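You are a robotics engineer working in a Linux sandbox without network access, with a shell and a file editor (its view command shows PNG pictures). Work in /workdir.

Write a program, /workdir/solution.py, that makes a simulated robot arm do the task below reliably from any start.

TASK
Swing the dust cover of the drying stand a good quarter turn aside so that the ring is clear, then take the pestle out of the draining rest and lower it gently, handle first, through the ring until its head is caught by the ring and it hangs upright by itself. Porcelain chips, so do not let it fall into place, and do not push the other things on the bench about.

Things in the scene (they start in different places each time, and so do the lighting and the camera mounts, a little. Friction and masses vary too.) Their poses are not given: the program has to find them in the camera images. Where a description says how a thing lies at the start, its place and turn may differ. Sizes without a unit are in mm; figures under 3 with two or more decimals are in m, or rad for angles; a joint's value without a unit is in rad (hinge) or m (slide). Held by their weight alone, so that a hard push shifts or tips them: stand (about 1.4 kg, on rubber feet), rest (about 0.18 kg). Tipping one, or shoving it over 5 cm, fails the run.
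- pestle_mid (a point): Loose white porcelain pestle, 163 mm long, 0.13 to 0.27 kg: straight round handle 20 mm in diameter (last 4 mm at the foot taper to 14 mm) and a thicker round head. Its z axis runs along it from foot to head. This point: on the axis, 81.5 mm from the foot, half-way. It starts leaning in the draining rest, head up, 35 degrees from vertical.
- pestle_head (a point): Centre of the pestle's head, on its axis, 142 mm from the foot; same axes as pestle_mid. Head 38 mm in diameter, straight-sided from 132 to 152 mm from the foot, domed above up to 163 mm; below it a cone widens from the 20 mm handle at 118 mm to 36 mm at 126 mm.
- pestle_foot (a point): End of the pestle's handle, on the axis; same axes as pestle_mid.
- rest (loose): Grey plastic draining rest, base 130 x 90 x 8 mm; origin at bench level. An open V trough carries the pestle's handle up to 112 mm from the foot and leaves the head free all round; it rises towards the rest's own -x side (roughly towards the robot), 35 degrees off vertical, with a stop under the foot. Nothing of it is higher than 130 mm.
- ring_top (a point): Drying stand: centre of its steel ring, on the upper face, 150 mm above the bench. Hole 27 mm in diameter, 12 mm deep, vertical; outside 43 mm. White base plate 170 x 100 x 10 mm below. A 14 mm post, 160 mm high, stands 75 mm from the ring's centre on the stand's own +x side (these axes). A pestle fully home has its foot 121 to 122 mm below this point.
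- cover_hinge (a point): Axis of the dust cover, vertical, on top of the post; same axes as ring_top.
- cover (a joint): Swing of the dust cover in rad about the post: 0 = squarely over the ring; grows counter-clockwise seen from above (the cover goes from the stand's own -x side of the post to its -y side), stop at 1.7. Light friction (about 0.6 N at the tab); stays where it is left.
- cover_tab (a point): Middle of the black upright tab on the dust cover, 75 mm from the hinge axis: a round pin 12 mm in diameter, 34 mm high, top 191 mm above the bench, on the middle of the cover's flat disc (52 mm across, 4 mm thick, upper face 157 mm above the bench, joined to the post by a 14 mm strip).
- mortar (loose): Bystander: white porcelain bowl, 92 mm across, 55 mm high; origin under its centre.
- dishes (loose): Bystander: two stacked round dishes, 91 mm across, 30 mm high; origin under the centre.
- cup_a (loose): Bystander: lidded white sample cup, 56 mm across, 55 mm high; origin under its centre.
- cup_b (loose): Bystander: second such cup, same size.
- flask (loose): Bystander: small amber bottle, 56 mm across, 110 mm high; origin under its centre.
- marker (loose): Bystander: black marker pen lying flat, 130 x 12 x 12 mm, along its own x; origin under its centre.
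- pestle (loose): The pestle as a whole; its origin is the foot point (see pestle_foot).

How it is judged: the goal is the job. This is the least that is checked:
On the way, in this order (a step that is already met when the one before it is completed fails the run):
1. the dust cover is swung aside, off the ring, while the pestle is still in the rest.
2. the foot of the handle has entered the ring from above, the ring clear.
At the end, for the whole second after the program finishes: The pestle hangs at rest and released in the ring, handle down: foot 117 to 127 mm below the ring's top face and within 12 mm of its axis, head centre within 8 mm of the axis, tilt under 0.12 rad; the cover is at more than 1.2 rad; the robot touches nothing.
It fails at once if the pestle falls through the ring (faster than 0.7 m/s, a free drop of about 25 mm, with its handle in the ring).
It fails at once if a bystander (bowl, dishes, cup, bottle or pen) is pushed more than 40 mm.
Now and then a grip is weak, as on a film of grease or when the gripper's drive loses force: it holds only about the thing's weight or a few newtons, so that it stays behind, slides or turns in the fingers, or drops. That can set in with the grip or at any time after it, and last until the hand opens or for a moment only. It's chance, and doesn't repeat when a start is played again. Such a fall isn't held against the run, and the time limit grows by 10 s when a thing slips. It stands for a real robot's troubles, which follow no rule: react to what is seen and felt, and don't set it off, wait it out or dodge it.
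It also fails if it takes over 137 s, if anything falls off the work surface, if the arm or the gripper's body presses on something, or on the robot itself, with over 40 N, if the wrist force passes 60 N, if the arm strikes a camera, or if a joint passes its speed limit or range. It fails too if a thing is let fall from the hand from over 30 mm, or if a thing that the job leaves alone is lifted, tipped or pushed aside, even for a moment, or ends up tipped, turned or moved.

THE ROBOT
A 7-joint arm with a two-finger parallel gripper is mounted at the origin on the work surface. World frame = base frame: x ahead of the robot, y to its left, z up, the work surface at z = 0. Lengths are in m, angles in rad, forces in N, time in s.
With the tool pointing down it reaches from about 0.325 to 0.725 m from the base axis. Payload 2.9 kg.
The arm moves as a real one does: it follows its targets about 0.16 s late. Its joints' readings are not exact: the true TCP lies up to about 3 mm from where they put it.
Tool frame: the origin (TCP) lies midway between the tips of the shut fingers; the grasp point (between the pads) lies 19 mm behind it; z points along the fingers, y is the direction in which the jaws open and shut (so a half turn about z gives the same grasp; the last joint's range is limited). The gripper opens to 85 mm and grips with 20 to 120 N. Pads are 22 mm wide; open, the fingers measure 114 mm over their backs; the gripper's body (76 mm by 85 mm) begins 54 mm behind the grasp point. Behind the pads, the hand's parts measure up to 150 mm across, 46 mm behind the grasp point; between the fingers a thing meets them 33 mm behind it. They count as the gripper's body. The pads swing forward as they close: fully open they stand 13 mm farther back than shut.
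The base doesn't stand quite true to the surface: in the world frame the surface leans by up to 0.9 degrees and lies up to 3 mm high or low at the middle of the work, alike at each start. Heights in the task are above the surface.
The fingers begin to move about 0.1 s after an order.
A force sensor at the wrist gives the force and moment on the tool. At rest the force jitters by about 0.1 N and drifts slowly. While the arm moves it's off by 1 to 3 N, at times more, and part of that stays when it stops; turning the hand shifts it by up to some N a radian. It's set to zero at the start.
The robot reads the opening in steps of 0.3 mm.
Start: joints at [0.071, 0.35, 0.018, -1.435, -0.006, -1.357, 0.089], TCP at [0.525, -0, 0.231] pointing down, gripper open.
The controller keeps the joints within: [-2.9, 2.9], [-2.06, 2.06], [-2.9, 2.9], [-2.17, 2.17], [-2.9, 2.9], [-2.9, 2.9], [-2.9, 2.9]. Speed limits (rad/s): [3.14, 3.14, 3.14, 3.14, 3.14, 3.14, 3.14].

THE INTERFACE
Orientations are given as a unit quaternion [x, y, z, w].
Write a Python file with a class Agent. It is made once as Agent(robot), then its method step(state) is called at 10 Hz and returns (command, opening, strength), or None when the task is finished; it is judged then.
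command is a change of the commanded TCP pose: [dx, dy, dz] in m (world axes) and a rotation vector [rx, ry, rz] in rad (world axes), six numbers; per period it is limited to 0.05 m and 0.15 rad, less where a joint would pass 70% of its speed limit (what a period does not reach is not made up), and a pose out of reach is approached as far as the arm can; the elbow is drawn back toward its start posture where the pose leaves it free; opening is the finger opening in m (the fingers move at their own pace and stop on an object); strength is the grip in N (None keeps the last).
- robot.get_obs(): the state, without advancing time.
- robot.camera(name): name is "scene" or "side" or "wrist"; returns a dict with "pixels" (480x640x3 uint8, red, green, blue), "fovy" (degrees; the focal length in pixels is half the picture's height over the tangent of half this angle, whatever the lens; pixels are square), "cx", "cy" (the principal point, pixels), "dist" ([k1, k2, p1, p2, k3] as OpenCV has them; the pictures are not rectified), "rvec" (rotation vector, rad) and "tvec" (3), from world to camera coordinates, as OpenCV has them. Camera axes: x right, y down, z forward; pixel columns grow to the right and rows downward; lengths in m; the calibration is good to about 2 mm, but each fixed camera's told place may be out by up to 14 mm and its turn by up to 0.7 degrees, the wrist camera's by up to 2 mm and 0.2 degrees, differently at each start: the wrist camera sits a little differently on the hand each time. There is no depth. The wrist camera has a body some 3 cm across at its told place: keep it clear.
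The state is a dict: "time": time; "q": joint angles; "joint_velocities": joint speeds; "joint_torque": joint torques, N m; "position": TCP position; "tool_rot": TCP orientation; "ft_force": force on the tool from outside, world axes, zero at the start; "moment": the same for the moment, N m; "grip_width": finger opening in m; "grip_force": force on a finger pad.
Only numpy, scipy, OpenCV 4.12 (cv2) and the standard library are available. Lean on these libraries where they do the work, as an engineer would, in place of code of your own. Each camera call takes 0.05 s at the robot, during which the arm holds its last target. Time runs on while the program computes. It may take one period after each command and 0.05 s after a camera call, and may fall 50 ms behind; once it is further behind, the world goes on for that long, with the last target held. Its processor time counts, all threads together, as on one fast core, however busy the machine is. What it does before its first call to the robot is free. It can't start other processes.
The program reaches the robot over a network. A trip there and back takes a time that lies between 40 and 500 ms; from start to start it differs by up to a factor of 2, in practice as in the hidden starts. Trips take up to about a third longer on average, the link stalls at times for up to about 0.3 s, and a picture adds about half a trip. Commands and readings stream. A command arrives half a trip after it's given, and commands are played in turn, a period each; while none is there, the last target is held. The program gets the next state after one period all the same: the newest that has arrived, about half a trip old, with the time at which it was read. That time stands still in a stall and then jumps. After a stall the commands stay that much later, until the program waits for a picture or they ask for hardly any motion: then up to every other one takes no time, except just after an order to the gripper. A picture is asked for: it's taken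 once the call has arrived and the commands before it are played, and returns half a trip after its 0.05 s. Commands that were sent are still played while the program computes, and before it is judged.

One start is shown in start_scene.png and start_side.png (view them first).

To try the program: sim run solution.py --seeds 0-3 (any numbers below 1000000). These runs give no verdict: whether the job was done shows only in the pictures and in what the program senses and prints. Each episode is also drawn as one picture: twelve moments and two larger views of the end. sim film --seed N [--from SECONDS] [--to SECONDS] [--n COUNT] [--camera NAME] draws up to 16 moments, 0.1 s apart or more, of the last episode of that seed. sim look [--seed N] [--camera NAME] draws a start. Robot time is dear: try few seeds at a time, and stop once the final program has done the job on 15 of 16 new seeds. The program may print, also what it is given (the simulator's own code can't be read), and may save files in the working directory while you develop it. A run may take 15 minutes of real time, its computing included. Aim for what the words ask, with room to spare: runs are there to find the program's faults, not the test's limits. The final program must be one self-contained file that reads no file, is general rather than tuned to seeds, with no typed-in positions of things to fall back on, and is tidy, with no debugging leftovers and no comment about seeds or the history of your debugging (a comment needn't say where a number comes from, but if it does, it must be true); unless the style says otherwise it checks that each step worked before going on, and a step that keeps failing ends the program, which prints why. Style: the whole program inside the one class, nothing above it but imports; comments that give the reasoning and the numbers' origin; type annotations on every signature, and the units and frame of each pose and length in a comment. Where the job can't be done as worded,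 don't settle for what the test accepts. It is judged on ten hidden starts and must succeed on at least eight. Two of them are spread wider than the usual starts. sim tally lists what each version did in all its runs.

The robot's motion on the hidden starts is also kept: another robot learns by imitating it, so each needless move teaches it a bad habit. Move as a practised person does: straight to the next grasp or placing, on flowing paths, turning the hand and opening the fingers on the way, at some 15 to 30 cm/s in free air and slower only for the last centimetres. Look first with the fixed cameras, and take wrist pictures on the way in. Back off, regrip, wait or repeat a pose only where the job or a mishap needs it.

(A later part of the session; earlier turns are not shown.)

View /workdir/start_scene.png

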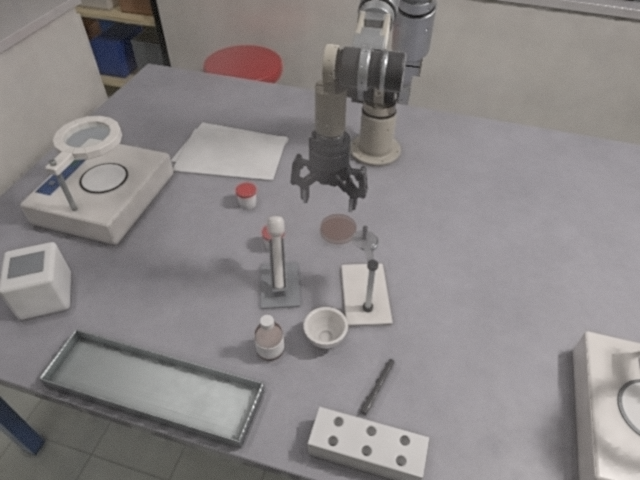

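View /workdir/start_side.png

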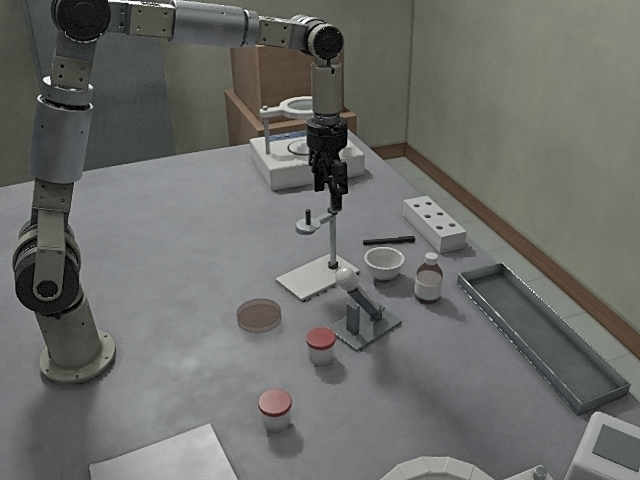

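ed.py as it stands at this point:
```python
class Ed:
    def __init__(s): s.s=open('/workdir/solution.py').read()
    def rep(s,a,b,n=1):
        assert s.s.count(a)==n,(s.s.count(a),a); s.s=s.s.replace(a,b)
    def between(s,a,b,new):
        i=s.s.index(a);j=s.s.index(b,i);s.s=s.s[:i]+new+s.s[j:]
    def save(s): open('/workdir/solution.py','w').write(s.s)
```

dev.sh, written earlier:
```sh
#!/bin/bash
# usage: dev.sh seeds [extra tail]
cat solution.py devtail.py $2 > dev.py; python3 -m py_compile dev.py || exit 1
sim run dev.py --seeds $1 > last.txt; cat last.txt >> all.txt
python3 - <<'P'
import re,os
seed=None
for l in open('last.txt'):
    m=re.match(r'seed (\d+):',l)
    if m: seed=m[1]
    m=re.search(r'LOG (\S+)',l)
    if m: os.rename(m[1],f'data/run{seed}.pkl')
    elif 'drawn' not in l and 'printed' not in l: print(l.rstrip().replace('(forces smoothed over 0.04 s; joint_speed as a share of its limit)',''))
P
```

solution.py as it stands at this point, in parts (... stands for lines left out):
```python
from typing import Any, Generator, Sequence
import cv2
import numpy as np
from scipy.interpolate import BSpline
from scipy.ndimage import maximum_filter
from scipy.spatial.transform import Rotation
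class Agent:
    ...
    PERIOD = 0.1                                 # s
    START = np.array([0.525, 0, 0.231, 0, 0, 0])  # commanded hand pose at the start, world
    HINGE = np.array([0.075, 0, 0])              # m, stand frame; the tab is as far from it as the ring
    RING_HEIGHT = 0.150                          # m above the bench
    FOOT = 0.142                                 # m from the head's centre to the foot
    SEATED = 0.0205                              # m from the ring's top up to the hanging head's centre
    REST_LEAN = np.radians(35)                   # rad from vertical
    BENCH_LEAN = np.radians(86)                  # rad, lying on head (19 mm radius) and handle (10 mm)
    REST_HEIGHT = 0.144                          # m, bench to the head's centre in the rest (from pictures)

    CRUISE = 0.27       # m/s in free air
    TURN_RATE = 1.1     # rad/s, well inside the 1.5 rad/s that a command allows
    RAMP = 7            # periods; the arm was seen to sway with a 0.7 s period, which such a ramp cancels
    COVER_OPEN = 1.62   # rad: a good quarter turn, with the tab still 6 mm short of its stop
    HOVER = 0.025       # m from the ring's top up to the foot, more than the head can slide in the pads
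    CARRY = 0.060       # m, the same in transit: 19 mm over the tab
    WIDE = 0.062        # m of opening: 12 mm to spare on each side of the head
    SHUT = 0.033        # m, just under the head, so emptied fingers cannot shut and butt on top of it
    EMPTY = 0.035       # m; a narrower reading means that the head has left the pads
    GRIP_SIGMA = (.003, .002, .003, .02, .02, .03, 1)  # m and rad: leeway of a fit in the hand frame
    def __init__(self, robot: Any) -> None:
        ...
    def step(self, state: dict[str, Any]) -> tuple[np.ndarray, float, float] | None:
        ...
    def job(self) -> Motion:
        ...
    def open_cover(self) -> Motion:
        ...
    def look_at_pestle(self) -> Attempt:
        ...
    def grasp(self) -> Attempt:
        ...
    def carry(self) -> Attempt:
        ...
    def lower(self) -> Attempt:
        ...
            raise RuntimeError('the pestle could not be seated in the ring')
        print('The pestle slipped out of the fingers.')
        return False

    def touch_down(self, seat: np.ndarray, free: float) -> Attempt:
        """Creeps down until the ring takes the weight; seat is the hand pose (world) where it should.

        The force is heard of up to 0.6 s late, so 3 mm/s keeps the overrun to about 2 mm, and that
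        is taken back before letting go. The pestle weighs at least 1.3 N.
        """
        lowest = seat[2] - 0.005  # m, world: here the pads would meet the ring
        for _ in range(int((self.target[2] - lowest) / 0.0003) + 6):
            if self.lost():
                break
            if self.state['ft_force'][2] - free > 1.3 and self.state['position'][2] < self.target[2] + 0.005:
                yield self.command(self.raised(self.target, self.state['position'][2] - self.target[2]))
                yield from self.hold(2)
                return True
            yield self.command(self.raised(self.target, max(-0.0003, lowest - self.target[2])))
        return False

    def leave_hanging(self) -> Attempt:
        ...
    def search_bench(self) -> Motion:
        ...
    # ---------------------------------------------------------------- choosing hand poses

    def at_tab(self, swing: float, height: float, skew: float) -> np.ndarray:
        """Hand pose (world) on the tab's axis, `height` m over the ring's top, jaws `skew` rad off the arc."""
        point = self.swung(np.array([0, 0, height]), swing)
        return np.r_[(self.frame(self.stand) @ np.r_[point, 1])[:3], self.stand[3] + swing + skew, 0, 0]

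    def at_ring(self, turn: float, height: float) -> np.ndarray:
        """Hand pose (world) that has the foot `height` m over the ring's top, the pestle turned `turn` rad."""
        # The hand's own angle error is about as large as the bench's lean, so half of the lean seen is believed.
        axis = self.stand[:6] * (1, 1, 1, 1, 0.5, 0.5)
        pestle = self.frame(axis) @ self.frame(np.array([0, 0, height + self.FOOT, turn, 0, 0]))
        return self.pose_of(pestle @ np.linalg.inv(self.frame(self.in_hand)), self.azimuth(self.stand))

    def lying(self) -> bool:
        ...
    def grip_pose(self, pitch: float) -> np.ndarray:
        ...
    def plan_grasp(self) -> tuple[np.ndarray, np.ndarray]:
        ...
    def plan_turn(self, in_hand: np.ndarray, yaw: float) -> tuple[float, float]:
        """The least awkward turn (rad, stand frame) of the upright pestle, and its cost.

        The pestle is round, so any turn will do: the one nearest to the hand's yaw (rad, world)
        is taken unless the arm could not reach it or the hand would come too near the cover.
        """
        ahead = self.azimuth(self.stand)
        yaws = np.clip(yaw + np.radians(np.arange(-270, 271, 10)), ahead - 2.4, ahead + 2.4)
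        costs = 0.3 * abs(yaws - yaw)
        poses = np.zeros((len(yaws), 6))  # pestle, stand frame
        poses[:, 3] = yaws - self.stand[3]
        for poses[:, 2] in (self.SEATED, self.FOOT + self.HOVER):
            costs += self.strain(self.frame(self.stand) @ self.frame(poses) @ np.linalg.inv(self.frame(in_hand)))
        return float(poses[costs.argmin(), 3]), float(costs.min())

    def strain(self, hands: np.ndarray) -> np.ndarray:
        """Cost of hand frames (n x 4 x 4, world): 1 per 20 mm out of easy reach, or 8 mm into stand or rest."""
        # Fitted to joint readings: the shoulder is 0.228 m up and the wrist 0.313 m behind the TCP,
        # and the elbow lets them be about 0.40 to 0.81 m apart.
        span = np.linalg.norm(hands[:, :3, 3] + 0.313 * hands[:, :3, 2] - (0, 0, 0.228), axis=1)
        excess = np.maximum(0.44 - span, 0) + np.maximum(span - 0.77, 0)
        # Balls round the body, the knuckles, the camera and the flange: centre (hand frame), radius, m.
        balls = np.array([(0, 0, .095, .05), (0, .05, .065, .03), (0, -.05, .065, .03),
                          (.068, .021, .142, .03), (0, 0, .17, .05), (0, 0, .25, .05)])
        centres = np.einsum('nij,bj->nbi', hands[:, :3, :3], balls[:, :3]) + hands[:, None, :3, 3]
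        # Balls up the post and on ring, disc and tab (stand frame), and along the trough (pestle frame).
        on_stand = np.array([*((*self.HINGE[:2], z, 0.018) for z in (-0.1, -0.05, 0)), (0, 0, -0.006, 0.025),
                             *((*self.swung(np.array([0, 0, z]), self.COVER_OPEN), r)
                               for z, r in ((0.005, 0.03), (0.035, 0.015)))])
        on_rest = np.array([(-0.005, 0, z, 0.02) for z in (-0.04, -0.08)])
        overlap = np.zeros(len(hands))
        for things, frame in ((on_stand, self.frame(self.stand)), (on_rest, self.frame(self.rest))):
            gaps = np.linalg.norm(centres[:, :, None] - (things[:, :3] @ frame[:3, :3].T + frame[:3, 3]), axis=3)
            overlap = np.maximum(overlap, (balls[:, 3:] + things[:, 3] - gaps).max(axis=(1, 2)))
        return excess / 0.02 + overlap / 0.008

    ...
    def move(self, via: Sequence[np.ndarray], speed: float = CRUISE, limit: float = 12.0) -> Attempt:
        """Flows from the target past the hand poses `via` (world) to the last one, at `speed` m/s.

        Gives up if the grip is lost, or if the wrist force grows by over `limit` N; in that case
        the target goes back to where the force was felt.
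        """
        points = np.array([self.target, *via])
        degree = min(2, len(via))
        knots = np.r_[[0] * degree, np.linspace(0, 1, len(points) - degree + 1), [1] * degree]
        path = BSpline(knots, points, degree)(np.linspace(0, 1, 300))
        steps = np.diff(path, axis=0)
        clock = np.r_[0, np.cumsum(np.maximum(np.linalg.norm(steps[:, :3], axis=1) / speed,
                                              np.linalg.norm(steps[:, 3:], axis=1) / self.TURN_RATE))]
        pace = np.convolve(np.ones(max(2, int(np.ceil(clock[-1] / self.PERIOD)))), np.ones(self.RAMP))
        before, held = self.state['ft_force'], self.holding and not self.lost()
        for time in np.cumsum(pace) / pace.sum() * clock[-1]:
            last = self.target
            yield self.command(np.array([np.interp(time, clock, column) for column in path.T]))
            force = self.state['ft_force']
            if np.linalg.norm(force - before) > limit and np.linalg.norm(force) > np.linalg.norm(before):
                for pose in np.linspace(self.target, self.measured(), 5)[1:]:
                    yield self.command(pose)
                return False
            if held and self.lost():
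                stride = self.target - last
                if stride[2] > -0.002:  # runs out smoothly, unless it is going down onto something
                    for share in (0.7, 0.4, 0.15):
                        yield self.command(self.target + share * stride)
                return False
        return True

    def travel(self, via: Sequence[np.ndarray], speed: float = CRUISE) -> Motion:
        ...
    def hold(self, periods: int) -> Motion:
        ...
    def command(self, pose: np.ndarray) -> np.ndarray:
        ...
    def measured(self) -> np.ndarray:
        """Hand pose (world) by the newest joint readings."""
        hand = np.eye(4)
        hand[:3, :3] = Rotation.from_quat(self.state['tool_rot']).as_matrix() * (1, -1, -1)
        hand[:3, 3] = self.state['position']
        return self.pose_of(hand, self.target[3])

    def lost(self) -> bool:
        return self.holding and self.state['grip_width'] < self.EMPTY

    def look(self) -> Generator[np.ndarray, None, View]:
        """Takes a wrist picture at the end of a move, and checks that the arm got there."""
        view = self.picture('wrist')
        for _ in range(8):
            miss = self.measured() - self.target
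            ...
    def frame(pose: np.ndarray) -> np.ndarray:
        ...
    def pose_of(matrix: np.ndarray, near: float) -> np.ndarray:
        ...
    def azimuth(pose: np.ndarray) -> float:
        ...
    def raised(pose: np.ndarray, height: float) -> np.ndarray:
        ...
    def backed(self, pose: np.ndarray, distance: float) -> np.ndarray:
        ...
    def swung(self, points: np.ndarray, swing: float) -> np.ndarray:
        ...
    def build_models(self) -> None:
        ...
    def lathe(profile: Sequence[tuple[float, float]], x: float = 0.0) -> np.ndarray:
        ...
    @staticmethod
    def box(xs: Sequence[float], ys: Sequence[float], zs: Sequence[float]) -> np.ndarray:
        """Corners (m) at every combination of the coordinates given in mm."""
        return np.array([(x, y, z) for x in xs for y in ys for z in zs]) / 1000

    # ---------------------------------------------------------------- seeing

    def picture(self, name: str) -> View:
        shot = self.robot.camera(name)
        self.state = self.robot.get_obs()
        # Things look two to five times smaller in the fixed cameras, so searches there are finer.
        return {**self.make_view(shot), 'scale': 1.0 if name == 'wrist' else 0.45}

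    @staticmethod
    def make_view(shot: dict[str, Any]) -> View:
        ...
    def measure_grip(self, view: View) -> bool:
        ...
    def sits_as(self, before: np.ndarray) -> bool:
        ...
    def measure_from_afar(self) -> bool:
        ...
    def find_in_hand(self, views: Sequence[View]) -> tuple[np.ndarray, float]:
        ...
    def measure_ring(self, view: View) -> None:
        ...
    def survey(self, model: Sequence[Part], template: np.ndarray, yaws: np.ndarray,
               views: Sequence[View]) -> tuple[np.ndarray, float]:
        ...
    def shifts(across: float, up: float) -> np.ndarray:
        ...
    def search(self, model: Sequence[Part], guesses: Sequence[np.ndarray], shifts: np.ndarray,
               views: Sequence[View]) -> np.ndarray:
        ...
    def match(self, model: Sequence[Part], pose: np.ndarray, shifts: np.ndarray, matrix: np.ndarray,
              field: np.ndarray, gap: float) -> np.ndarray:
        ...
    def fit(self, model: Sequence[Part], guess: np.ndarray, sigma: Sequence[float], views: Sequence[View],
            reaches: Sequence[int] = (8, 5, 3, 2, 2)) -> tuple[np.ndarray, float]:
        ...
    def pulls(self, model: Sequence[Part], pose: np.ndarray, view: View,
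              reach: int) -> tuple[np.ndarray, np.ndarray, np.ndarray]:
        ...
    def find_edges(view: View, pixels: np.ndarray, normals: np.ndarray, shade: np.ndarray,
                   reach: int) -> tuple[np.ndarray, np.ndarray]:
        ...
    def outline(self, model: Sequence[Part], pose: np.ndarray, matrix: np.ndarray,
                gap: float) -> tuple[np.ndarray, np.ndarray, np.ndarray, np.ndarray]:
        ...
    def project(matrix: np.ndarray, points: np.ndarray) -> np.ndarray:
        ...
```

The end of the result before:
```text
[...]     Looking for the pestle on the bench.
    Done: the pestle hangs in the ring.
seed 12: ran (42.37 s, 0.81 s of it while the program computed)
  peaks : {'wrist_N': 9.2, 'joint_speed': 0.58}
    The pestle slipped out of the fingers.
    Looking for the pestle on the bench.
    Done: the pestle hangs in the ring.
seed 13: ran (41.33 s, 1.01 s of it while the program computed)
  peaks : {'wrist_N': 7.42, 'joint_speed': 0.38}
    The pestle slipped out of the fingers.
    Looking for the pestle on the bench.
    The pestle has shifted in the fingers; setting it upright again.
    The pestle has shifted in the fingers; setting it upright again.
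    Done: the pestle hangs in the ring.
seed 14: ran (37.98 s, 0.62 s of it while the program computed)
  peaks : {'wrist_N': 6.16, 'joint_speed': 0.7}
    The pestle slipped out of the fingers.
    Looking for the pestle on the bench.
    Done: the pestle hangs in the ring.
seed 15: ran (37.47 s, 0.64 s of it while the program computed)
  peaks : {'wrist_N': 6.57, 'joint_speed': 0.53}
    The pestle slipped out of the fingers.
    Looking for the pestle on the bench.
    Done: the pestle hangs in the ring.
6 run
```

```bash
cd /workdir; python3 - <<'E'
from ed import Ed
e=Ed()
e.between("        point = self.swung(np.array([0, 0, height]), swing)\n","    def at_ring",'''        point = (self.frame(self.stand) @ np.r_[self.swung(np.array([0, 0, height]), swing), 1])[:3]
        yaw = self.stand[3] + swing + skew
        # Beyond 0.68 m the hand leans outwards to reach, by no more than the tab's play allows.
        lean = np.clip((np.hypot(*point[:2]) - 0.68) / self.WRIST, 0, 0.17)
        outwards = self.azimuth(point) - yaw
        return np.r_[point, yaw, lean * np.sin(outwards), -lean * np.cos(outwards)]

''')
e.rep("""    CRUISE = 0.27 ""","""    # Fitted to joint readings.
    SHOULDER = np.array([0, 0, 0.228])           # m, world
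    WRIST = 0.313                                # m from the TCP back to the wrist's centre

    CRUISE = 0.27 """)
e.rep("""        # Fitted to joint readings: the shoulder is 0.228 m up and the wrist 0.313 m behind the TCP,
        # and the elbow lets them be about 0.40 to 0.81 m apart.
        span = np.linalg.norm(hands[:, :3, 3] + 0.313 * hands[:, :3, 2] - (0, 0, 0.228), axis=1)""","""        # The elbow lets shoulder and wrist be about 0.40 to 0.81 m apart; 40 mm is kept in hand at each end.
        span = np.linalg.norm(hands[:, :3, 3] + self.WRIST * hands[:, :3, 2] - self.SHOULDER, axis=1)""")
e.rep("""        for poses[:, 2] in (self.SEATED, self.FOOT + self.HOVER):
""","""        for height in (self.SEATED, self.FOOT + self.HOVER):
            poses[:, 2] = height
""")
e.rep("heard of up to 0.6 s late","heard of some 0.7 s late")
e.rep("    REST_HEIGHT = 0.144                          # m, bench to the head's centre in the rest (from pictures)\n\n    # Fitted to joint readings.\n","\n    # Measured in pictures, and fitted to joint readings.\n    REST_HEIGHT = 0.144                          # m from the bench up to the head's centre in the rest\n")
e.save()
E
cp solution.py keep.py; sed -i 's/- 0.68) \/ self.WRIST/- 0.55) \/ self.WRIST/' solution.py; ./dev.sh 11-12; cp keep.py solution.py; python3 show.py summ 11 12; sed -n 1,400p solution.py; awk 'length>120' solution.py
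```

```text
seed 11: ran (23.23 s, 0.55 s of it while the program computed)
  peaks : {'wrist_N': 12.17, 'joint_speed': 0.42}
    Done: the pestle hangs in the ring.
seed 12: ran (24.04 s, 0.52 s of it while the program computed)
  peaks : {'wrist_N': 7.82, 'joint_speed': 0.35}
    Done: the pestle hangs in the ring.
2 run
11 0.86 0.59 0.87 0.71 0.86 0.76 0.77 0.55 0.57 0.57 0.59 | cov 1.60 F 2 3 4 12 contact +0.8[-0.2  0.9 12.5] inh[-0. -0. -1. -0.] pitch -0.26 q4 -1.76 -0.69 waits 0
12 0.80 0.66 0.80 0.75 0.84 0.75 0.76 0.60 0.54 0.48 0.62 | cov 1.58 F 2 7 2 8 contact -1.3[-3.1 -1.8  7.4] inh[-0. -0. -0. -3.] pitch -0.35 q4 -1.94 -0.74 waits 0
from typing import Any, Generator, Sequence

import cv2
import numpy as np
from scipy.interpolate import BSpline
from scipy.ndimage import maximum_filter
from scipy.spatial.transform import Rotation


class Agent:
    """Swings the dust cover aside and hangs the pestle in the ring of the drying stand.

    Things are found by matching the outlines of simple solid models to the edges in a picture:
    roughly in the fixed cameras, then finely in the wrist camera on the way in. The job is one
    generator that yields a command per period; a step that keeps failing raises RuntimeError.

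    Units are m, rad, N and s, except that models are typed in mm. A pose is [x, y, z, yaw, roll,
    pitch] (intrinsic Z-X-Y angles), in the world frame unless its comment says otherwise. A thing's
    pose has a seventh number, the cover's swing, which only the stand uses. The frames are:
      hand:   the tool frame turned half round its x: origin at the TCP, z towards the wrist, jaws
              along y, camera on the +x side. All its angles are 0 when it points straight down.
      stand:  origin at ring_top, x towards the post, z up.
      pestle: origin at the head's centre, z from foot to head. Leaning, its pitch is negative.
    """

    Part = tuple[np.ndarray, int, float, bool]  # convex corners (m, own frame), shade, weight, swings
    View = dict[str, Any]
    Motion = Generator[np.ndarray, None, None]
    Attempt = Generator[np.ndarray, None, bool]

    # From the task's description.
    PERIOD = 0.1                                 # s
    START = np.array([0.525, 0, 0.231, 0, 0, 0])  # commanded hand pose at the start, world
    HINGE = np.array([0.075, 0, 0])              # m, stand frame; the tab is as far from it as the ring
    RING_HEIGHT = 0.150                          # m above the bench
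    FOOT = 0.142                                 # m from the head's centre to the foot
    SEATED = 0.0205                              # m from the ring's top up to the hanging head's centre
    REST_LEAN = np.radians(35)                   # rad from vertical
    BENCH_LEAN = np.radians(86)                  # rad, lying on head (19 mm radius) and handle (10 mm)

    # Measured in pictures, and fitted to joint readings.
    REST_HEIGHT = 0.144                          # m from the bench up to the head's centre in the rest
    SHOULDER = np.array([0, 0, 0.228])           # m, world
    WRIST = 0.313                                # m from the TCP back to the wrist's centre

    CRUISE = 0.27       # m/s in free air
    TURN_RATE = 1.1     # rad/s, well inside the 1.5 rad/s that a command allows
    RAMP = 7            # periods; the arm was seen to sway with a 0.7 s period, which such a ramp cancels
    COVER_OPEN = 1.62   # rad: a good quarter turn, with the tab still 6 mm short of its stop
    HOVER = 0.025       # m from the ring's top up to the foot, more than the head can slide in the pads
    CARRY = 0.060       # m, the same in transit: 19 mm over the tab
    WIDE = 0.062        # m of opening: 12 mm to spare on each side of the head
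    SHUT = 0.033        # m, just under the head, so emptied fingers cannot shut and butt on top of it
    EMPTY = 0.035       # m; a narrower reading means that the head has left the pads
    GRIP_SIGMA = (.003, .002, .003, .02, .02, .03, 1)  # m and rad: leeway of a fit in the hand frame

    def __init__(self, robot: Any) -> None:
        self.robot = robot
        cv2.setNumThreads(1)
        self.build_models()
        self.state: dict[str, Any] = {}
        self.target = self.START.copy()   # commanded hand pose, world
        self.opening = 0.030              # m: 9 mm to spare on each side of the tab
        self.strength = 25.0              # N
        self.holding = False
        self.stand = np.zeros(7)          # pose, world
        self.pestle = np.zeros(7)         # pose, world, where it was last seen lying or leaning
        self.rest = np.zeros(7)           # pose, world, that the pestle has in the rest
        self.in_hand = np.zeros(7)        # pestle's pose, hand frame
        self.mount = np.eye(4)            # hand frame to wrist camera frame, m
        self.first_views: list[Agent.View] = []
        self.script = self.job()

    def step(self, state: dict[str, Any]) -> tuple[np.ndarray, float, float] | None:
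        self.state = state
        try:
            return next(self.script), self.opening, self.strength
        except StopIteration:
            print('Done: the pestle hangs in the ring.')
        except RuntimeError as reason:
            print(f'Stopped: {reason}.')
        return None

    # ---------------------------------------------------------------- the job

    def job(self) -> Motion:
        self.first_views = [self.picture(name) for name in ('scene', 'side')]
        yaws = np.radians(np.arange(-90, 91, 10))  # both things face roughly towards the robot
        self.stand, stand_match = self.survey(
            self.stand_model, np.array([0, 0, self.RING_HEIGHT, 0, 0, 0, 0.15]), yaws, self.first_views)
        self.pestle, rest_match = self.survey(
            self.rest_model, np.array([0, 0, self.REST_HEIGHT, 0, 0, -self.REST_LEAN, 0]), yaws, self.first_views)
        if min(stand_match, rest_match) < 0.35:
            raise RuntimeError('the fixed cameras do not show both the stand and the pestle')
        self.rest = self.pestle
        yield from self.open_cover()

        for _ in range(6):
            if not (yield from self.look_at_pestle()):
                yield from self.search_bench()
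            elif (yield from self.grasp()):
                lowered = (yield from self.carry()) and (yield from self.lower())
                where = self.measured()
                self.holding, self.opening = False, self.WIDE
                if lowered or np.linalg.norm(where[:2] - self.stand[:2]) < 0.04:
                    if (yield from self.leave_hanging()):
                        return
                    yield from self.search_bench()
                elif np.linalg.norm(where[:2] - self.pestle[:2]) > 0.06:
                    yield from self.search_bench()
                # Otherwise it was lost on lifting, and is looked for first where it came from.
        raise RuntimeError('the pestle is still not in the ring after six tries')

    def open_cover(self) -> Motion:
        """Leads the tab round between loosely set pads.

        Some 4 N sideways at the tab would tip the stand (14 N of weight, 50 mm half width, 175 mm
        up), so the tab is not clamped: it stays free to slide along the pads, to or from the hinge.
        """
        skew = 0.45  # rad by which the hand leads the cover at first and trails it at last, to turn less
        for _ in range(3):
            above = self.at_tab(self.stand[6], 0.075, skew)
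            yield from self.travel([self.raised(above, 0.02), above])
            view = yield from self.look()
            guesses = [np.r_[self.stand[:6], swing] for swing in self.stand[6] + np.arange(-0.3, 0.61, 0.075)]
            found = self.search(self.stand_model, guesses, self.shifts(0.032, 0.008), [view])
            found, match = self.fit(self.stand_model, found, (.01, .01, .01, .1, .015, .015, .1), [view])
            if match < 0.45:
                continue
            self.stand = found

            # The tips run 11 mm above the disc. The tab trails the hand by its play, 4.5 mm of 75.
            swings = np.linspace(self.stand[6], self.COVER_OPEN + 0.06, 9)
            arc = [self.at_tab(a, 0.018, s) for a, s in zip(swings, np.linspace(skew, -skew, 9))]
            self.opening = 0.018
            yield from self.move([self.raised(arc[0], 0.035), self.raised(arc[0], 0.01), *arc], 0.14)
            yield from self.hold(2)  # the arm is 0.16 s behind its target
            view = yield from self.look()
            guesses = [np.r_[self.stand[:6], swing] for swing in np.arange(0, 1.71, 0.05)]
            found = self.search(self.stand_model, guesses, self.shifts(0.004, 0), [view])
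            self.stand, match = self.fit(self.stand_model, found, (.003, .003, .003, .02, .003, .003, .1), [view])
            if match > 0.35 and self.stand[6] > 1.5:
                self.opening = self.WIDE
                return
            self.opening = 0.030
            yield from self.move([self.raised(self.target, 0.06)], limit=np.inf)
        raise RuntimeError('the dust cover could not be swung aside')

    def look_at_pestle(self) -> Attempt:
        """Brings the hand to 70 mm before the grasp and measures the pestle from there."""
        lying = self.lying()
        # A fallen pestle is first looked at from above everything on the bench.
        distances = (0.23, 0.07) if lying and self.target[2] > self.stand[2] else (0.07,)
        for distance in distances:
            pose = self.backed(self.plan_grasp()[0], distance)
            if distance == distances[0] and np.linalg.norm(pose[:2] - self.target[:2]) > 0.1:
                # The hand leaves upwards, towards 60 mm above the tab, the highest thing about.
                rise = max(self.stand[2] + 0.1 - self.target[2], 0)
                yield from self.travel([self.raised(self.target, rise), self.backed(pose, 0.04), pose])
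            else:
                yield from self.travel([pose], 0.15)
            view = yield from self.look()
            turns = np.arange(-0.48, 0.49, 0.06) if lying else np.arange(-0.24, 0.25, 0.06)
            guesses = [self.pestle + (0, 0, 0, turn, 0, 0, 0) for turn in turns]
            found = self.search(self.pestle_model if lying else self.rest_model, guesses,
                                self.shifts(0.036, 0.008), [view])
            sigma = (.01, .01, .01, .1, 1e-4, .1 if lying else .02, 1)
            found, match = self.fit(self.pestle_model, found, sigma, [view])
            if match < 0.5:
                return False
            self.pestle = found
        return True

    def grasp(self) -> Attempt:
        """Takes the pestle by the straight part of its head, as all below that goes into the ring."""
        pose, self.in_hand = self.plan_grasp()
        # A light grip slips before the wrist is overloaded. A lying pestle has twice the leverage,
        # and may have things close beside it, so the fingers go down to it narrowly and slowly.
        self.strength, self.opening, speed = (50.0, 0.05, 0.04) if self.lying() else (25.0, self.WIDE, 0.15)
        if (yield from self.move([self.backed(pose, 0.05), self.backed(pose, 0.035), pose], speed, 8.0)):
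            yield from self.hold(2)  # the arm is 0.16 s behind its target
            self.opening = self.SHUT
            yield from self.hold(3)
            view = self.picture('wrist')  # taken as the fingers close, so it adds no stop
            for _ in range(6):
                if self.state['grip_width'] < 0.040:
                    break
                yield from self.hold(1)
            if self.EMPTY < self.state['grip_width'] < 0.040:
                self.holding = True
                self.mount = view['pose'] @ self.frame(self.measured())  # the arm has stood still meanwhile
                if not self.lying():
                    self.measure_grip(view)
                return True
        print('The grasp missed; trying again.')
        self.opening = self.WIDE
        yield from self.hold(2)
        yield from self.move([self.backed(pose, 0.07)], limit=np.inf)
        return False

    def carry(self) -> Attempt:
        """Lifts the pestle out and stands it upright on the way to the ring, in one arch."""
        turn, _ = self.plan_turn(self.in_hand, self.target[3])
        over = self.at_ring(turn, self.CARRY)
        top = self.raised(self.target, over[2] - self.target[2])
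        # From the bench it must first rise past the other things.
        lift = [self.raised(self.target, 0.12)] if self.lying() else []
        if (yield from self.move([*lift, top, over, self.at_ring(turn, self.HOVER)], 0.25)):
            return True
        if not self.lost():
            raise RuntimeError('the pestle struck something on the way to the ring')
        print('The pestle slipped out of the fingers.')
        return False

    def lower(self) -> Attempt:
        """Threads the handle through the ring and sets the head down. False if the grip is lost."""
        home = self.SEATED - self.FOOT  # m, height of the hanging foot over the ring's top
        doubtful = self.lying()  # the grip taken on the bench has the foot outside the wrist picture
        for _ in range(5):
            # Ring and pestle are measured in the same picture, so the camera's errors cancel.
            view = yield from self.look()
            if self.lost():
                break
            if doubtful:
                self.measure_from_afar()
            else:
                grasped = self.in_hand
                seen = self.measure_grip(view)
                self.measure_ring(view)
                # From the wrist a turn in the pads is hard to judge, so the fixed cameras settle a doubt.
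                if seen and self.sits_as(grasped):
                    self.in_hand = (self.in_hand + grasped) / 2
                elif self.measure_from_afar() and self.sits_as(grasped):
                    self.in_hand = grasped
                else:
                    doubtful = True
            turn = self.pose_of(np.linalg.inv(self.frame(self.stand)) @ self.frame(self.target)
                                @ self.frame(self.in_hand), 0)[3]
            hover, seat = self.at_ring(turn, self.HOVER), self.at_ring(turn, home)
            if np.linalg.norm(hover[3:] - self.target[3:]) > 0.1 or np.linalg.norm(hover[:2] - self.target[:2]) > 0.012:
                print('The pestle has shifted in the fingers; setting it upright again.')
                turn, _ = self.plan_turn(self.in_hand, self.target[3])
                yield from self.move([self.at_ring(turn, self.CARRY), self.at_ring(turn, self.HOVER)], 0.15)
                continue

            free = self.state['ft_force'][2]  # N, world z, with the pestle's weight in the hand
            # Legs as (heights of the foot over the ring in m, speed). The first lines up above the ring.
            if doubtful:  # the foot feels its way in, as a miss at speed would overload the wrist
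                legs = [((0.015, 0.005), 0.05), ((-0.008,), 0.008), ((home + 0.004,), 0.10)]
            else:
                legs = [((0.015, 0.005, home + 0.0025), 0.10)]
            clear = True
            for heights, speed in legs:
                clear = clear and (yield from self.move([self.at_ring(turn, h) for h in heights], speed, 5.0))
            if not clear and not self.lost():
                # Within 22 mm of home it is the head, slid down in the pads, that has met the ring.
                if self.target[2] - seat[2] > 0.022:
                    print('The handle caught on the ring; backing out.')
                    doubtful = True
                    yield from self.move([hover], 0.10, np.inf)
                    continue
                yield from self.hold(6)
            if (yield from self.touch_down(seat, free)):
                return True
            if self.lost():
                break
            yield from self.move([hover], 0.10, np.inf)
        else:
            raise RuntimeError('the pestle could not be seated in the ring')
        print('The pestle slipped out of the fingers.')
        return False

    def touch_down(self, seat: np.ndarray, free: float) -> Attempt:
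        """Creeps down until the ring takes the weight; seat is the hand pose (world) where it should.

        The force is heard of some 0.7 s late, so 3 mm/s keeps the overrun to about 2 mm, and that
        is taken back before letting go. The pestle weighs at least 1.3 N.
        """
        lowest = seat[2] - 0.005  # m, world: here the pads would meet the ring
        for _ in range(int((self.target[2] - lowest) / 0.0003) + 6):
            if self.lost():
                break
            if self.state['ft_force'][2] - free > 1.3 and self.state['position'][2] < self.target[2] + 0.005:
                yield self.command(self.raised(self.target, self.state['position'][2] - self.target[2]))
                yield from self.hold(2)
                return True
            yield self.command(self.raised(self.target, max(-0.0003, lowest - self.target[2])))
        return False

    def leave_hanging(self) -> Attempt:
        """Draws the opening hand back and checks that the pestle hangs in the ring."""
        yield from self.hold(1)
        yield from self.move([self.backed(self.target, 0.06)], 0.2, np.inf)
        view = yield from self.look()
        hanging = np.r_[self.stand[:2], self.stand[2] + self.SEATED, self.stand[3:6], 0]
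        found = self.search(self.pestle_model, [hanging], self.shifts(0.004, 0.003), [view])
        found, match = self.fit(self.pestle_model, found, (.003, .003, .003, 1e-4, .03, .03, 1), [view])
        return bool(match > 0.3 and np.linalg.norm(found[:3] - hanging[:3]) < 0.008)

    def search_bench(self) -> Motion:
        """Finds a fallen pestle among the edges that have appeared since the first pictures."""
        print('Looking for the pestle on the bench.')
        for _ in range(3):
            yield from self.hold(8)  # lets it roll out
            views = [self.picture(name) for name in ('scene', 'side')]
            for view, first in zip(views, self.first_views):
                change = view['grey'] - first['grey'] * np.median(view['grey'] / (first['grey'] + 1))
                changed = cv2.dilate((abs(change) > 12).astype(np.uint8), np.ones((7, 7), np.uint8))
                view['field'] *= changed[..., None]
            lying = np.array([0, 0, 0.019, 0, 0, -self.BENCH_LEAN, 0])  # on the head's 19 mm radius
            found, match = self.survey(self.pestle_model, lying, np.radians(np.arange(-180, 180, 7.5)), views)
            if match > 0.4:
                self.pestle = found
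                return
        raise RuntimeError('the pestle was dropped and cannot be found')

    # ---------------------------------------------------------------- choosing hand poses

    def at_tab(self, swing: float, height: float, skew: float) -> np.ndarray:
        """Hand pose (world) on the tab's axis, `height` m over the ring's top, jaws `skew` rad off the arc."""
        point = (self.frame(self.stand) @ np.r_[self.swung(np.array([0, 0, height]), swing), 1])[:3]
        yaw = self.stand[3] + swing + skew
        # Beyond 0.68 m the hand leans outwards to reach, by no more than the tab's play allows.
        lean = np.clip((np.hypot(*point[:2]) - 0.68) / self.WRIST, 0, 0.17)
        outwards = self.azimuth(point) - yaw
        return np.r_[point, yaw, lean * np.sin(outwards), -lean * np.cos(outwards)]

    def at_ring(self, turn: float, height: float) -> np.ndarray:
        """Hand pose (world) that has the foot `height` m over the ring's top, the pestle turned `turn` rad."""
        # The hand's own angle error is about as large as the bench's lean, so half of the lean seen is believed.
        axis = self.stand[:6] * (1, 1, 1, 1, 0.5, 0.5)
        pestle = self.frame(axis) @ self.frame(np.array([0, 0, height + self.FOOT, turn, 0, 0]))
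        return self.pose_of(pestle @ np.linalg.inv(self.frame(self.in_hand)), self.azimuth(self.stand))

    def lying(self) -> bool:
        """Whether the pestle was last seen on the bench rather than in the rest."""
        return bool(self.pestle[5] < -(self.REST_LEAN + self.BENCH_LEAN) / 2)

    def grip_pose(self, pitch: float) -> np.ndarray:
        """The pestle's pose in the hand frame for a grasp as planned.

        With the fingertips 10 mm past the head's centre the pads stay 6 mm above the ring. On the
        bench 7 mm keeps them above the rest's 8 mm base, beside which the pestle may have stopped.
        """
        return np.array([0, 0, 0.007 if self.lying() else 0.010, 0, 0, pitch, 0])

    def plan_grasp(self) -> tuple[np.ndarray, np.ndarray]:
        """Hand pose (world) for the grasp, jaws level and across the pestle, and the pestle's in that hand.

        What the hand does not tilt here it must tilt at the ring, so both ends are weighed. A hand
        20 degrees off the pestle's axis shares the tilt and shows the camera the whole handle; a
        lying pestle is taken 20 degrees off vertical, which keeps the body above the 55 mm cups.
        """
        ahead = self.azimuth(self.pestle)
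        best = max(self.pestle[5] + np.radians(20), -np.radians(20))
        options = []
        # The last joint (2.9 rad) follows the hand's yaw from the arm's direction, so a fallen
        # pestle may have to be taken with the hand half a turn round, which sees less of it.
        for half_turns in (0, 1) if self.lying() else (0,):
            wanted = (self.pestle[3] + half_turns * np.pi - ahead + np.pi) % (2 * np.pi) - np.pi
            yaw, sign = ahead + np.clip(wanted, -2.7, 2.7), (-1) ** half_turns
            toll = 0.5 * half_turns + 0.3 * abs(yaw - self.target[3]) + 10 * max(abs(wanted) - 2.7, 0)
            for pitch in best + np.radians(np.arange(-20, 31, 5)):
                grip = self.grip_pose(sign * (self.pestle[5] - pitch))
                pose = self.backed(np.r_[self.pestle[:3], yaw, 0, sign * pitch], -grip[2])
                # The hand comes in along its own axis and leaves straight up; both ways must be clear.
                rise = np.linspace(0, self.stand[2] + 0.04 - pose[2], 5)
                way = [self.backed(pose, d) for d in rise] + [self.raised(pose, d) for d in rise]
                strain = self.strain(self.frame(np.array(way))).max()
                options.append((toll + strain + abs(pitch - best) + self.plan_turn(grip, yaw)[1], strain, pose, grip))
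        _, strain, pose, grip = options[np.argmin([option[0] for option in options])]
        if self.lying() and strain > 3:
            raise RuntimeError('the pestle lies where the hand cannot get at its head')
        return pose, grip

    def plan_turn(self, in_hand: np.ndarray, yaw: float) -> tuple[float, float]:
        """The least awkward turn (rad, stand frame) of the upright pestle, and its cost.

        The pestle is round, so any turn will do: the one nearest to the hand's yaw (rad, world)
        is taken unless the arm could not reach it or the hand would come too near the cover.
        """
        ahead = self.azimuth(self.stand)
        yaws = np.clip(yaw + np.radians(np.arange(-270, 271, 10)), ahead - 2.4, ahead + 2.4)
        costs = 0.3 * abs(yaws - yaw)
        poses = np.zeros((len(yaws), 6))  # pestle, stand frame
        poses[:, 3] = yaws - self.stand[3]
        for height in (self.SEATED, self.FOOT + self.HOVER):
            poses[:, 2] = height
            costs += self.strain(self.frame(self.stand) @ self.frame(poses) @ np.linalg.inv(self.frame(in_hand)))
        return float(poses[costs.argmin(), 3]), float(costs.min())

    def strain(self, hands: np.ndarray) -> np.ndarray:
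        """Cost of hand frames (n x 4 x 4, world): 1 per 20 mm out of easy reach, or 8 mm into stand or rest."""
        # The elbow lets shoulder and wrist be about 0.40 to 0.81 m apart; 40 mm is kept in hand at each end.
        span = np.linalg.norm(hands[:, :3, 3] + self.WRIST * hands[:, :3, 2] - self.SHOULDER, axis=1)
        excess = np.maximum(0.44 - span, 0) + np.maximum(span - 0.77, 0)
        # Balls round the body, the knuckles, the camera and the flange: centre (hand frame), radius, m.
        balls = np.array([(0, 0, .095, .05), (0, .05, .065, .03), (0, -.05, .065, .03),
                          (.068, .021, .142, .03), (0, 0, .17, .05), (0, 0, .25, .05)])
        centres = np.einsum('nij,bj->nbi', hands[:, :3, :3], balls[:, :3]) + hands[:, None, :3, 3]
```

```bash
cd /workdir; python3 - <<'E'
from ed import Ed
e=Ed()
e.rep("before, held = self.state['ft_force'], self.holding and not self.lost()","before = self.state['ft_force']")
e.rep("if held and self.lost():","if self.lost():")
e.rep("""        self.first_views: list""","""        self.lifts: list[float] = []      # N, world z: the force on the tool in every period so far
        self.first_views: list""")
e.rep("""        self.state = state
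        try:""","""        self.state = state
        self.lifts.append(state['ft_force'][2])
        try:""")
e.rep("""            free = self.state['ft_force'][2]  # N, world z, with the pestle's weight in the hand
""","""            descent = len(self.lifts) - 1
""")
e.rep("self.touch_down(seat, free))","self.touch_down(seat, float(np.median(self.lifts[descent:]))))")
e.rep("""        The force is heard of some 0.7 s late, so 3 mm/s keeps the overrun to about 2 mm, and that
        is taken back before letting go. The pestle weighs at least 1.3 N.""","""        free is the force (N, world z) while the hand bears the weight, which is at least 1.3 N.
        Commands and readings together lag some 0.7 s, so 3 mm/s keeps the overrun to about 2 mm,
        and that is taken back before letting go.""")
e.rep("/ 0.0003) + 6","/ 0.0003) + 8")
e.rep("""        distances = (0.23, 0.07) if lying and self.target[2] > self.stand[2] else (0.07,)
""","""        near = self.target[2] < self.stand[2] and np.linalg.norm(self.pestle[:2] - self.target[:2]) < 0.06
        distances = (0.23, 0.07) if lying and not near else (0.07,)  # m from the grasp
""")
e.rep("""            self.pestle = found
        return True
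""","""            self.pestle = found
            if not lying:
                self.rest = found
        return True
""")
e.rep("the pestle was dropped and cannot be found","the pestle is not where it was expected, nor to be seen on the bench")
e.rep("""    generator that yields a command per period; a step that keeps failing raises RuntimeError.
""","""    generator that yields a command per period; a step that keeps failing raises RuntimeError.
    A match runs from 0 (chance) to 1. Right fits of things in full view were seen to score 0.5 to
    0.9 and of half hidden ones 0.4 or more; the thresholds on matches lie at or below that.
""")
e.rep("""    def job(self) -> Motion:
""","""    def job(self) -> Motion:
        \"\"\"Cover first, then the pestle, which is fetched again from wherever a slip leaves it.\"\"\"
""")
e.rep("                where = self.measured()\n","                where = self.measured()  # hand pose, world, at which the pestle was set down or lost\n")
e.rep("""            found = self.search(self.stand_model, guesses, self.shifts(0.032, 0.008), [view])
""","""            # The fixed cameras' errors (14 mm, 0.7 degrees) and the bench's lean set the size of the search.
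            found = self.search(self.stand_model, guesses, self.shifts(0.032, 0.008), [view])
""")
e.rep("""    def lost(self) -> bool:
""","""    def lost(self) -> bool:
        \"\"\"Whether the pestle has left the fingers unbidden.\"\"\"
""")
e.rep("""    def picture(self, name: str) -> View:
""","""    def picture(self, name: str) -> View:
        \"\"\"Takes a picture, and brings the state up to date, as that takes a trip to the robot.\"\"\"
""")
e.rep("""            if np.linalg.norm(hover[3:] - self.target[3:]) > 0.1 or np.linalg.norm(hover[:2] - self.target[:2]) > 0.012:
""","""            shift = hover - self.target  # too large a one cannot be made up in the 25 mm left
            if np.linalg.norm(shift[3:]) > 0.1 or np.linalg.norm(shift[:2]) > 0.012:
""")
e.rep("""    PERIOD = 0.1                                 # s
    START = np.array([0.525, 0, 0.231, 0, 0, 0])  #""","""    PERIOD = 0.1                                 # s
    START = np.array([.525, 0, .231, 0, 0, 0])   #""")
e.save()
E
awk 'length>120{print FILENAME": "FNR}' solution.py; python3 -m py_compile solution.py && sim run solution.py --seeds 100-107 | grep -v -e drawn -e printed | sed 's/(forces.*limit)//' | tee final.txt
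```

```text
seed 100: ran (25.19 s, 0.55 s of it while the program computed)
  peaks : {'wrist_N': 12.18, 'joint_speed': 0.5}
    Done: the pestle hangs in the ring.
seed 101: ran (23.62 s, 0.66 s of it while the program computed)
  peaks : {'wrist_N': 8.64, 'joint_speed': 0.34}
    Done: the pestle hangs in the ring.
seed 102: ran (20.82 s, 0.57 s of it while the program computed)
  peaks : {'wrist_N': 9.06, 'joint_speed': 0.46}
    Done: the pestle hangs in the ring.
seed 103: ran (24.92 s, 0.58 s of it while the program computed)
  peaks : {'wrist_N': 9.58, 'joint_speed': 0.32}
    Done: the pestle hangs in the ring.
seed 104: ran (21.74 s, 0.52 s of it while the program computed)
  peaks : {'wrist_N': 10.81, 'joint_speed': 0.55}
    Done: the pestle hangs in the ring.
seed 105: ran (22.43 s, 0.66 s of it while the program computed)
  peaks : {'wrist_N': 6.52, 'joint_speed': 0.48}
    Done: the pestle hangs in the ring.
seed 106: ran (22.96 s, 0.54 s of it while the program computed)
  peaks : {'wrist_N': 7.22, 'joint_speed': 0.34}
    Done: the pestle hangs in the ring.
seed 107: ran (20.03 s, 0.44 s of it while the program computed)
  peaks : {'wrist_N': 8.5, 'joint_speed': 0.46}
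    Done: the pestle hangs in the ring.
8 run
```

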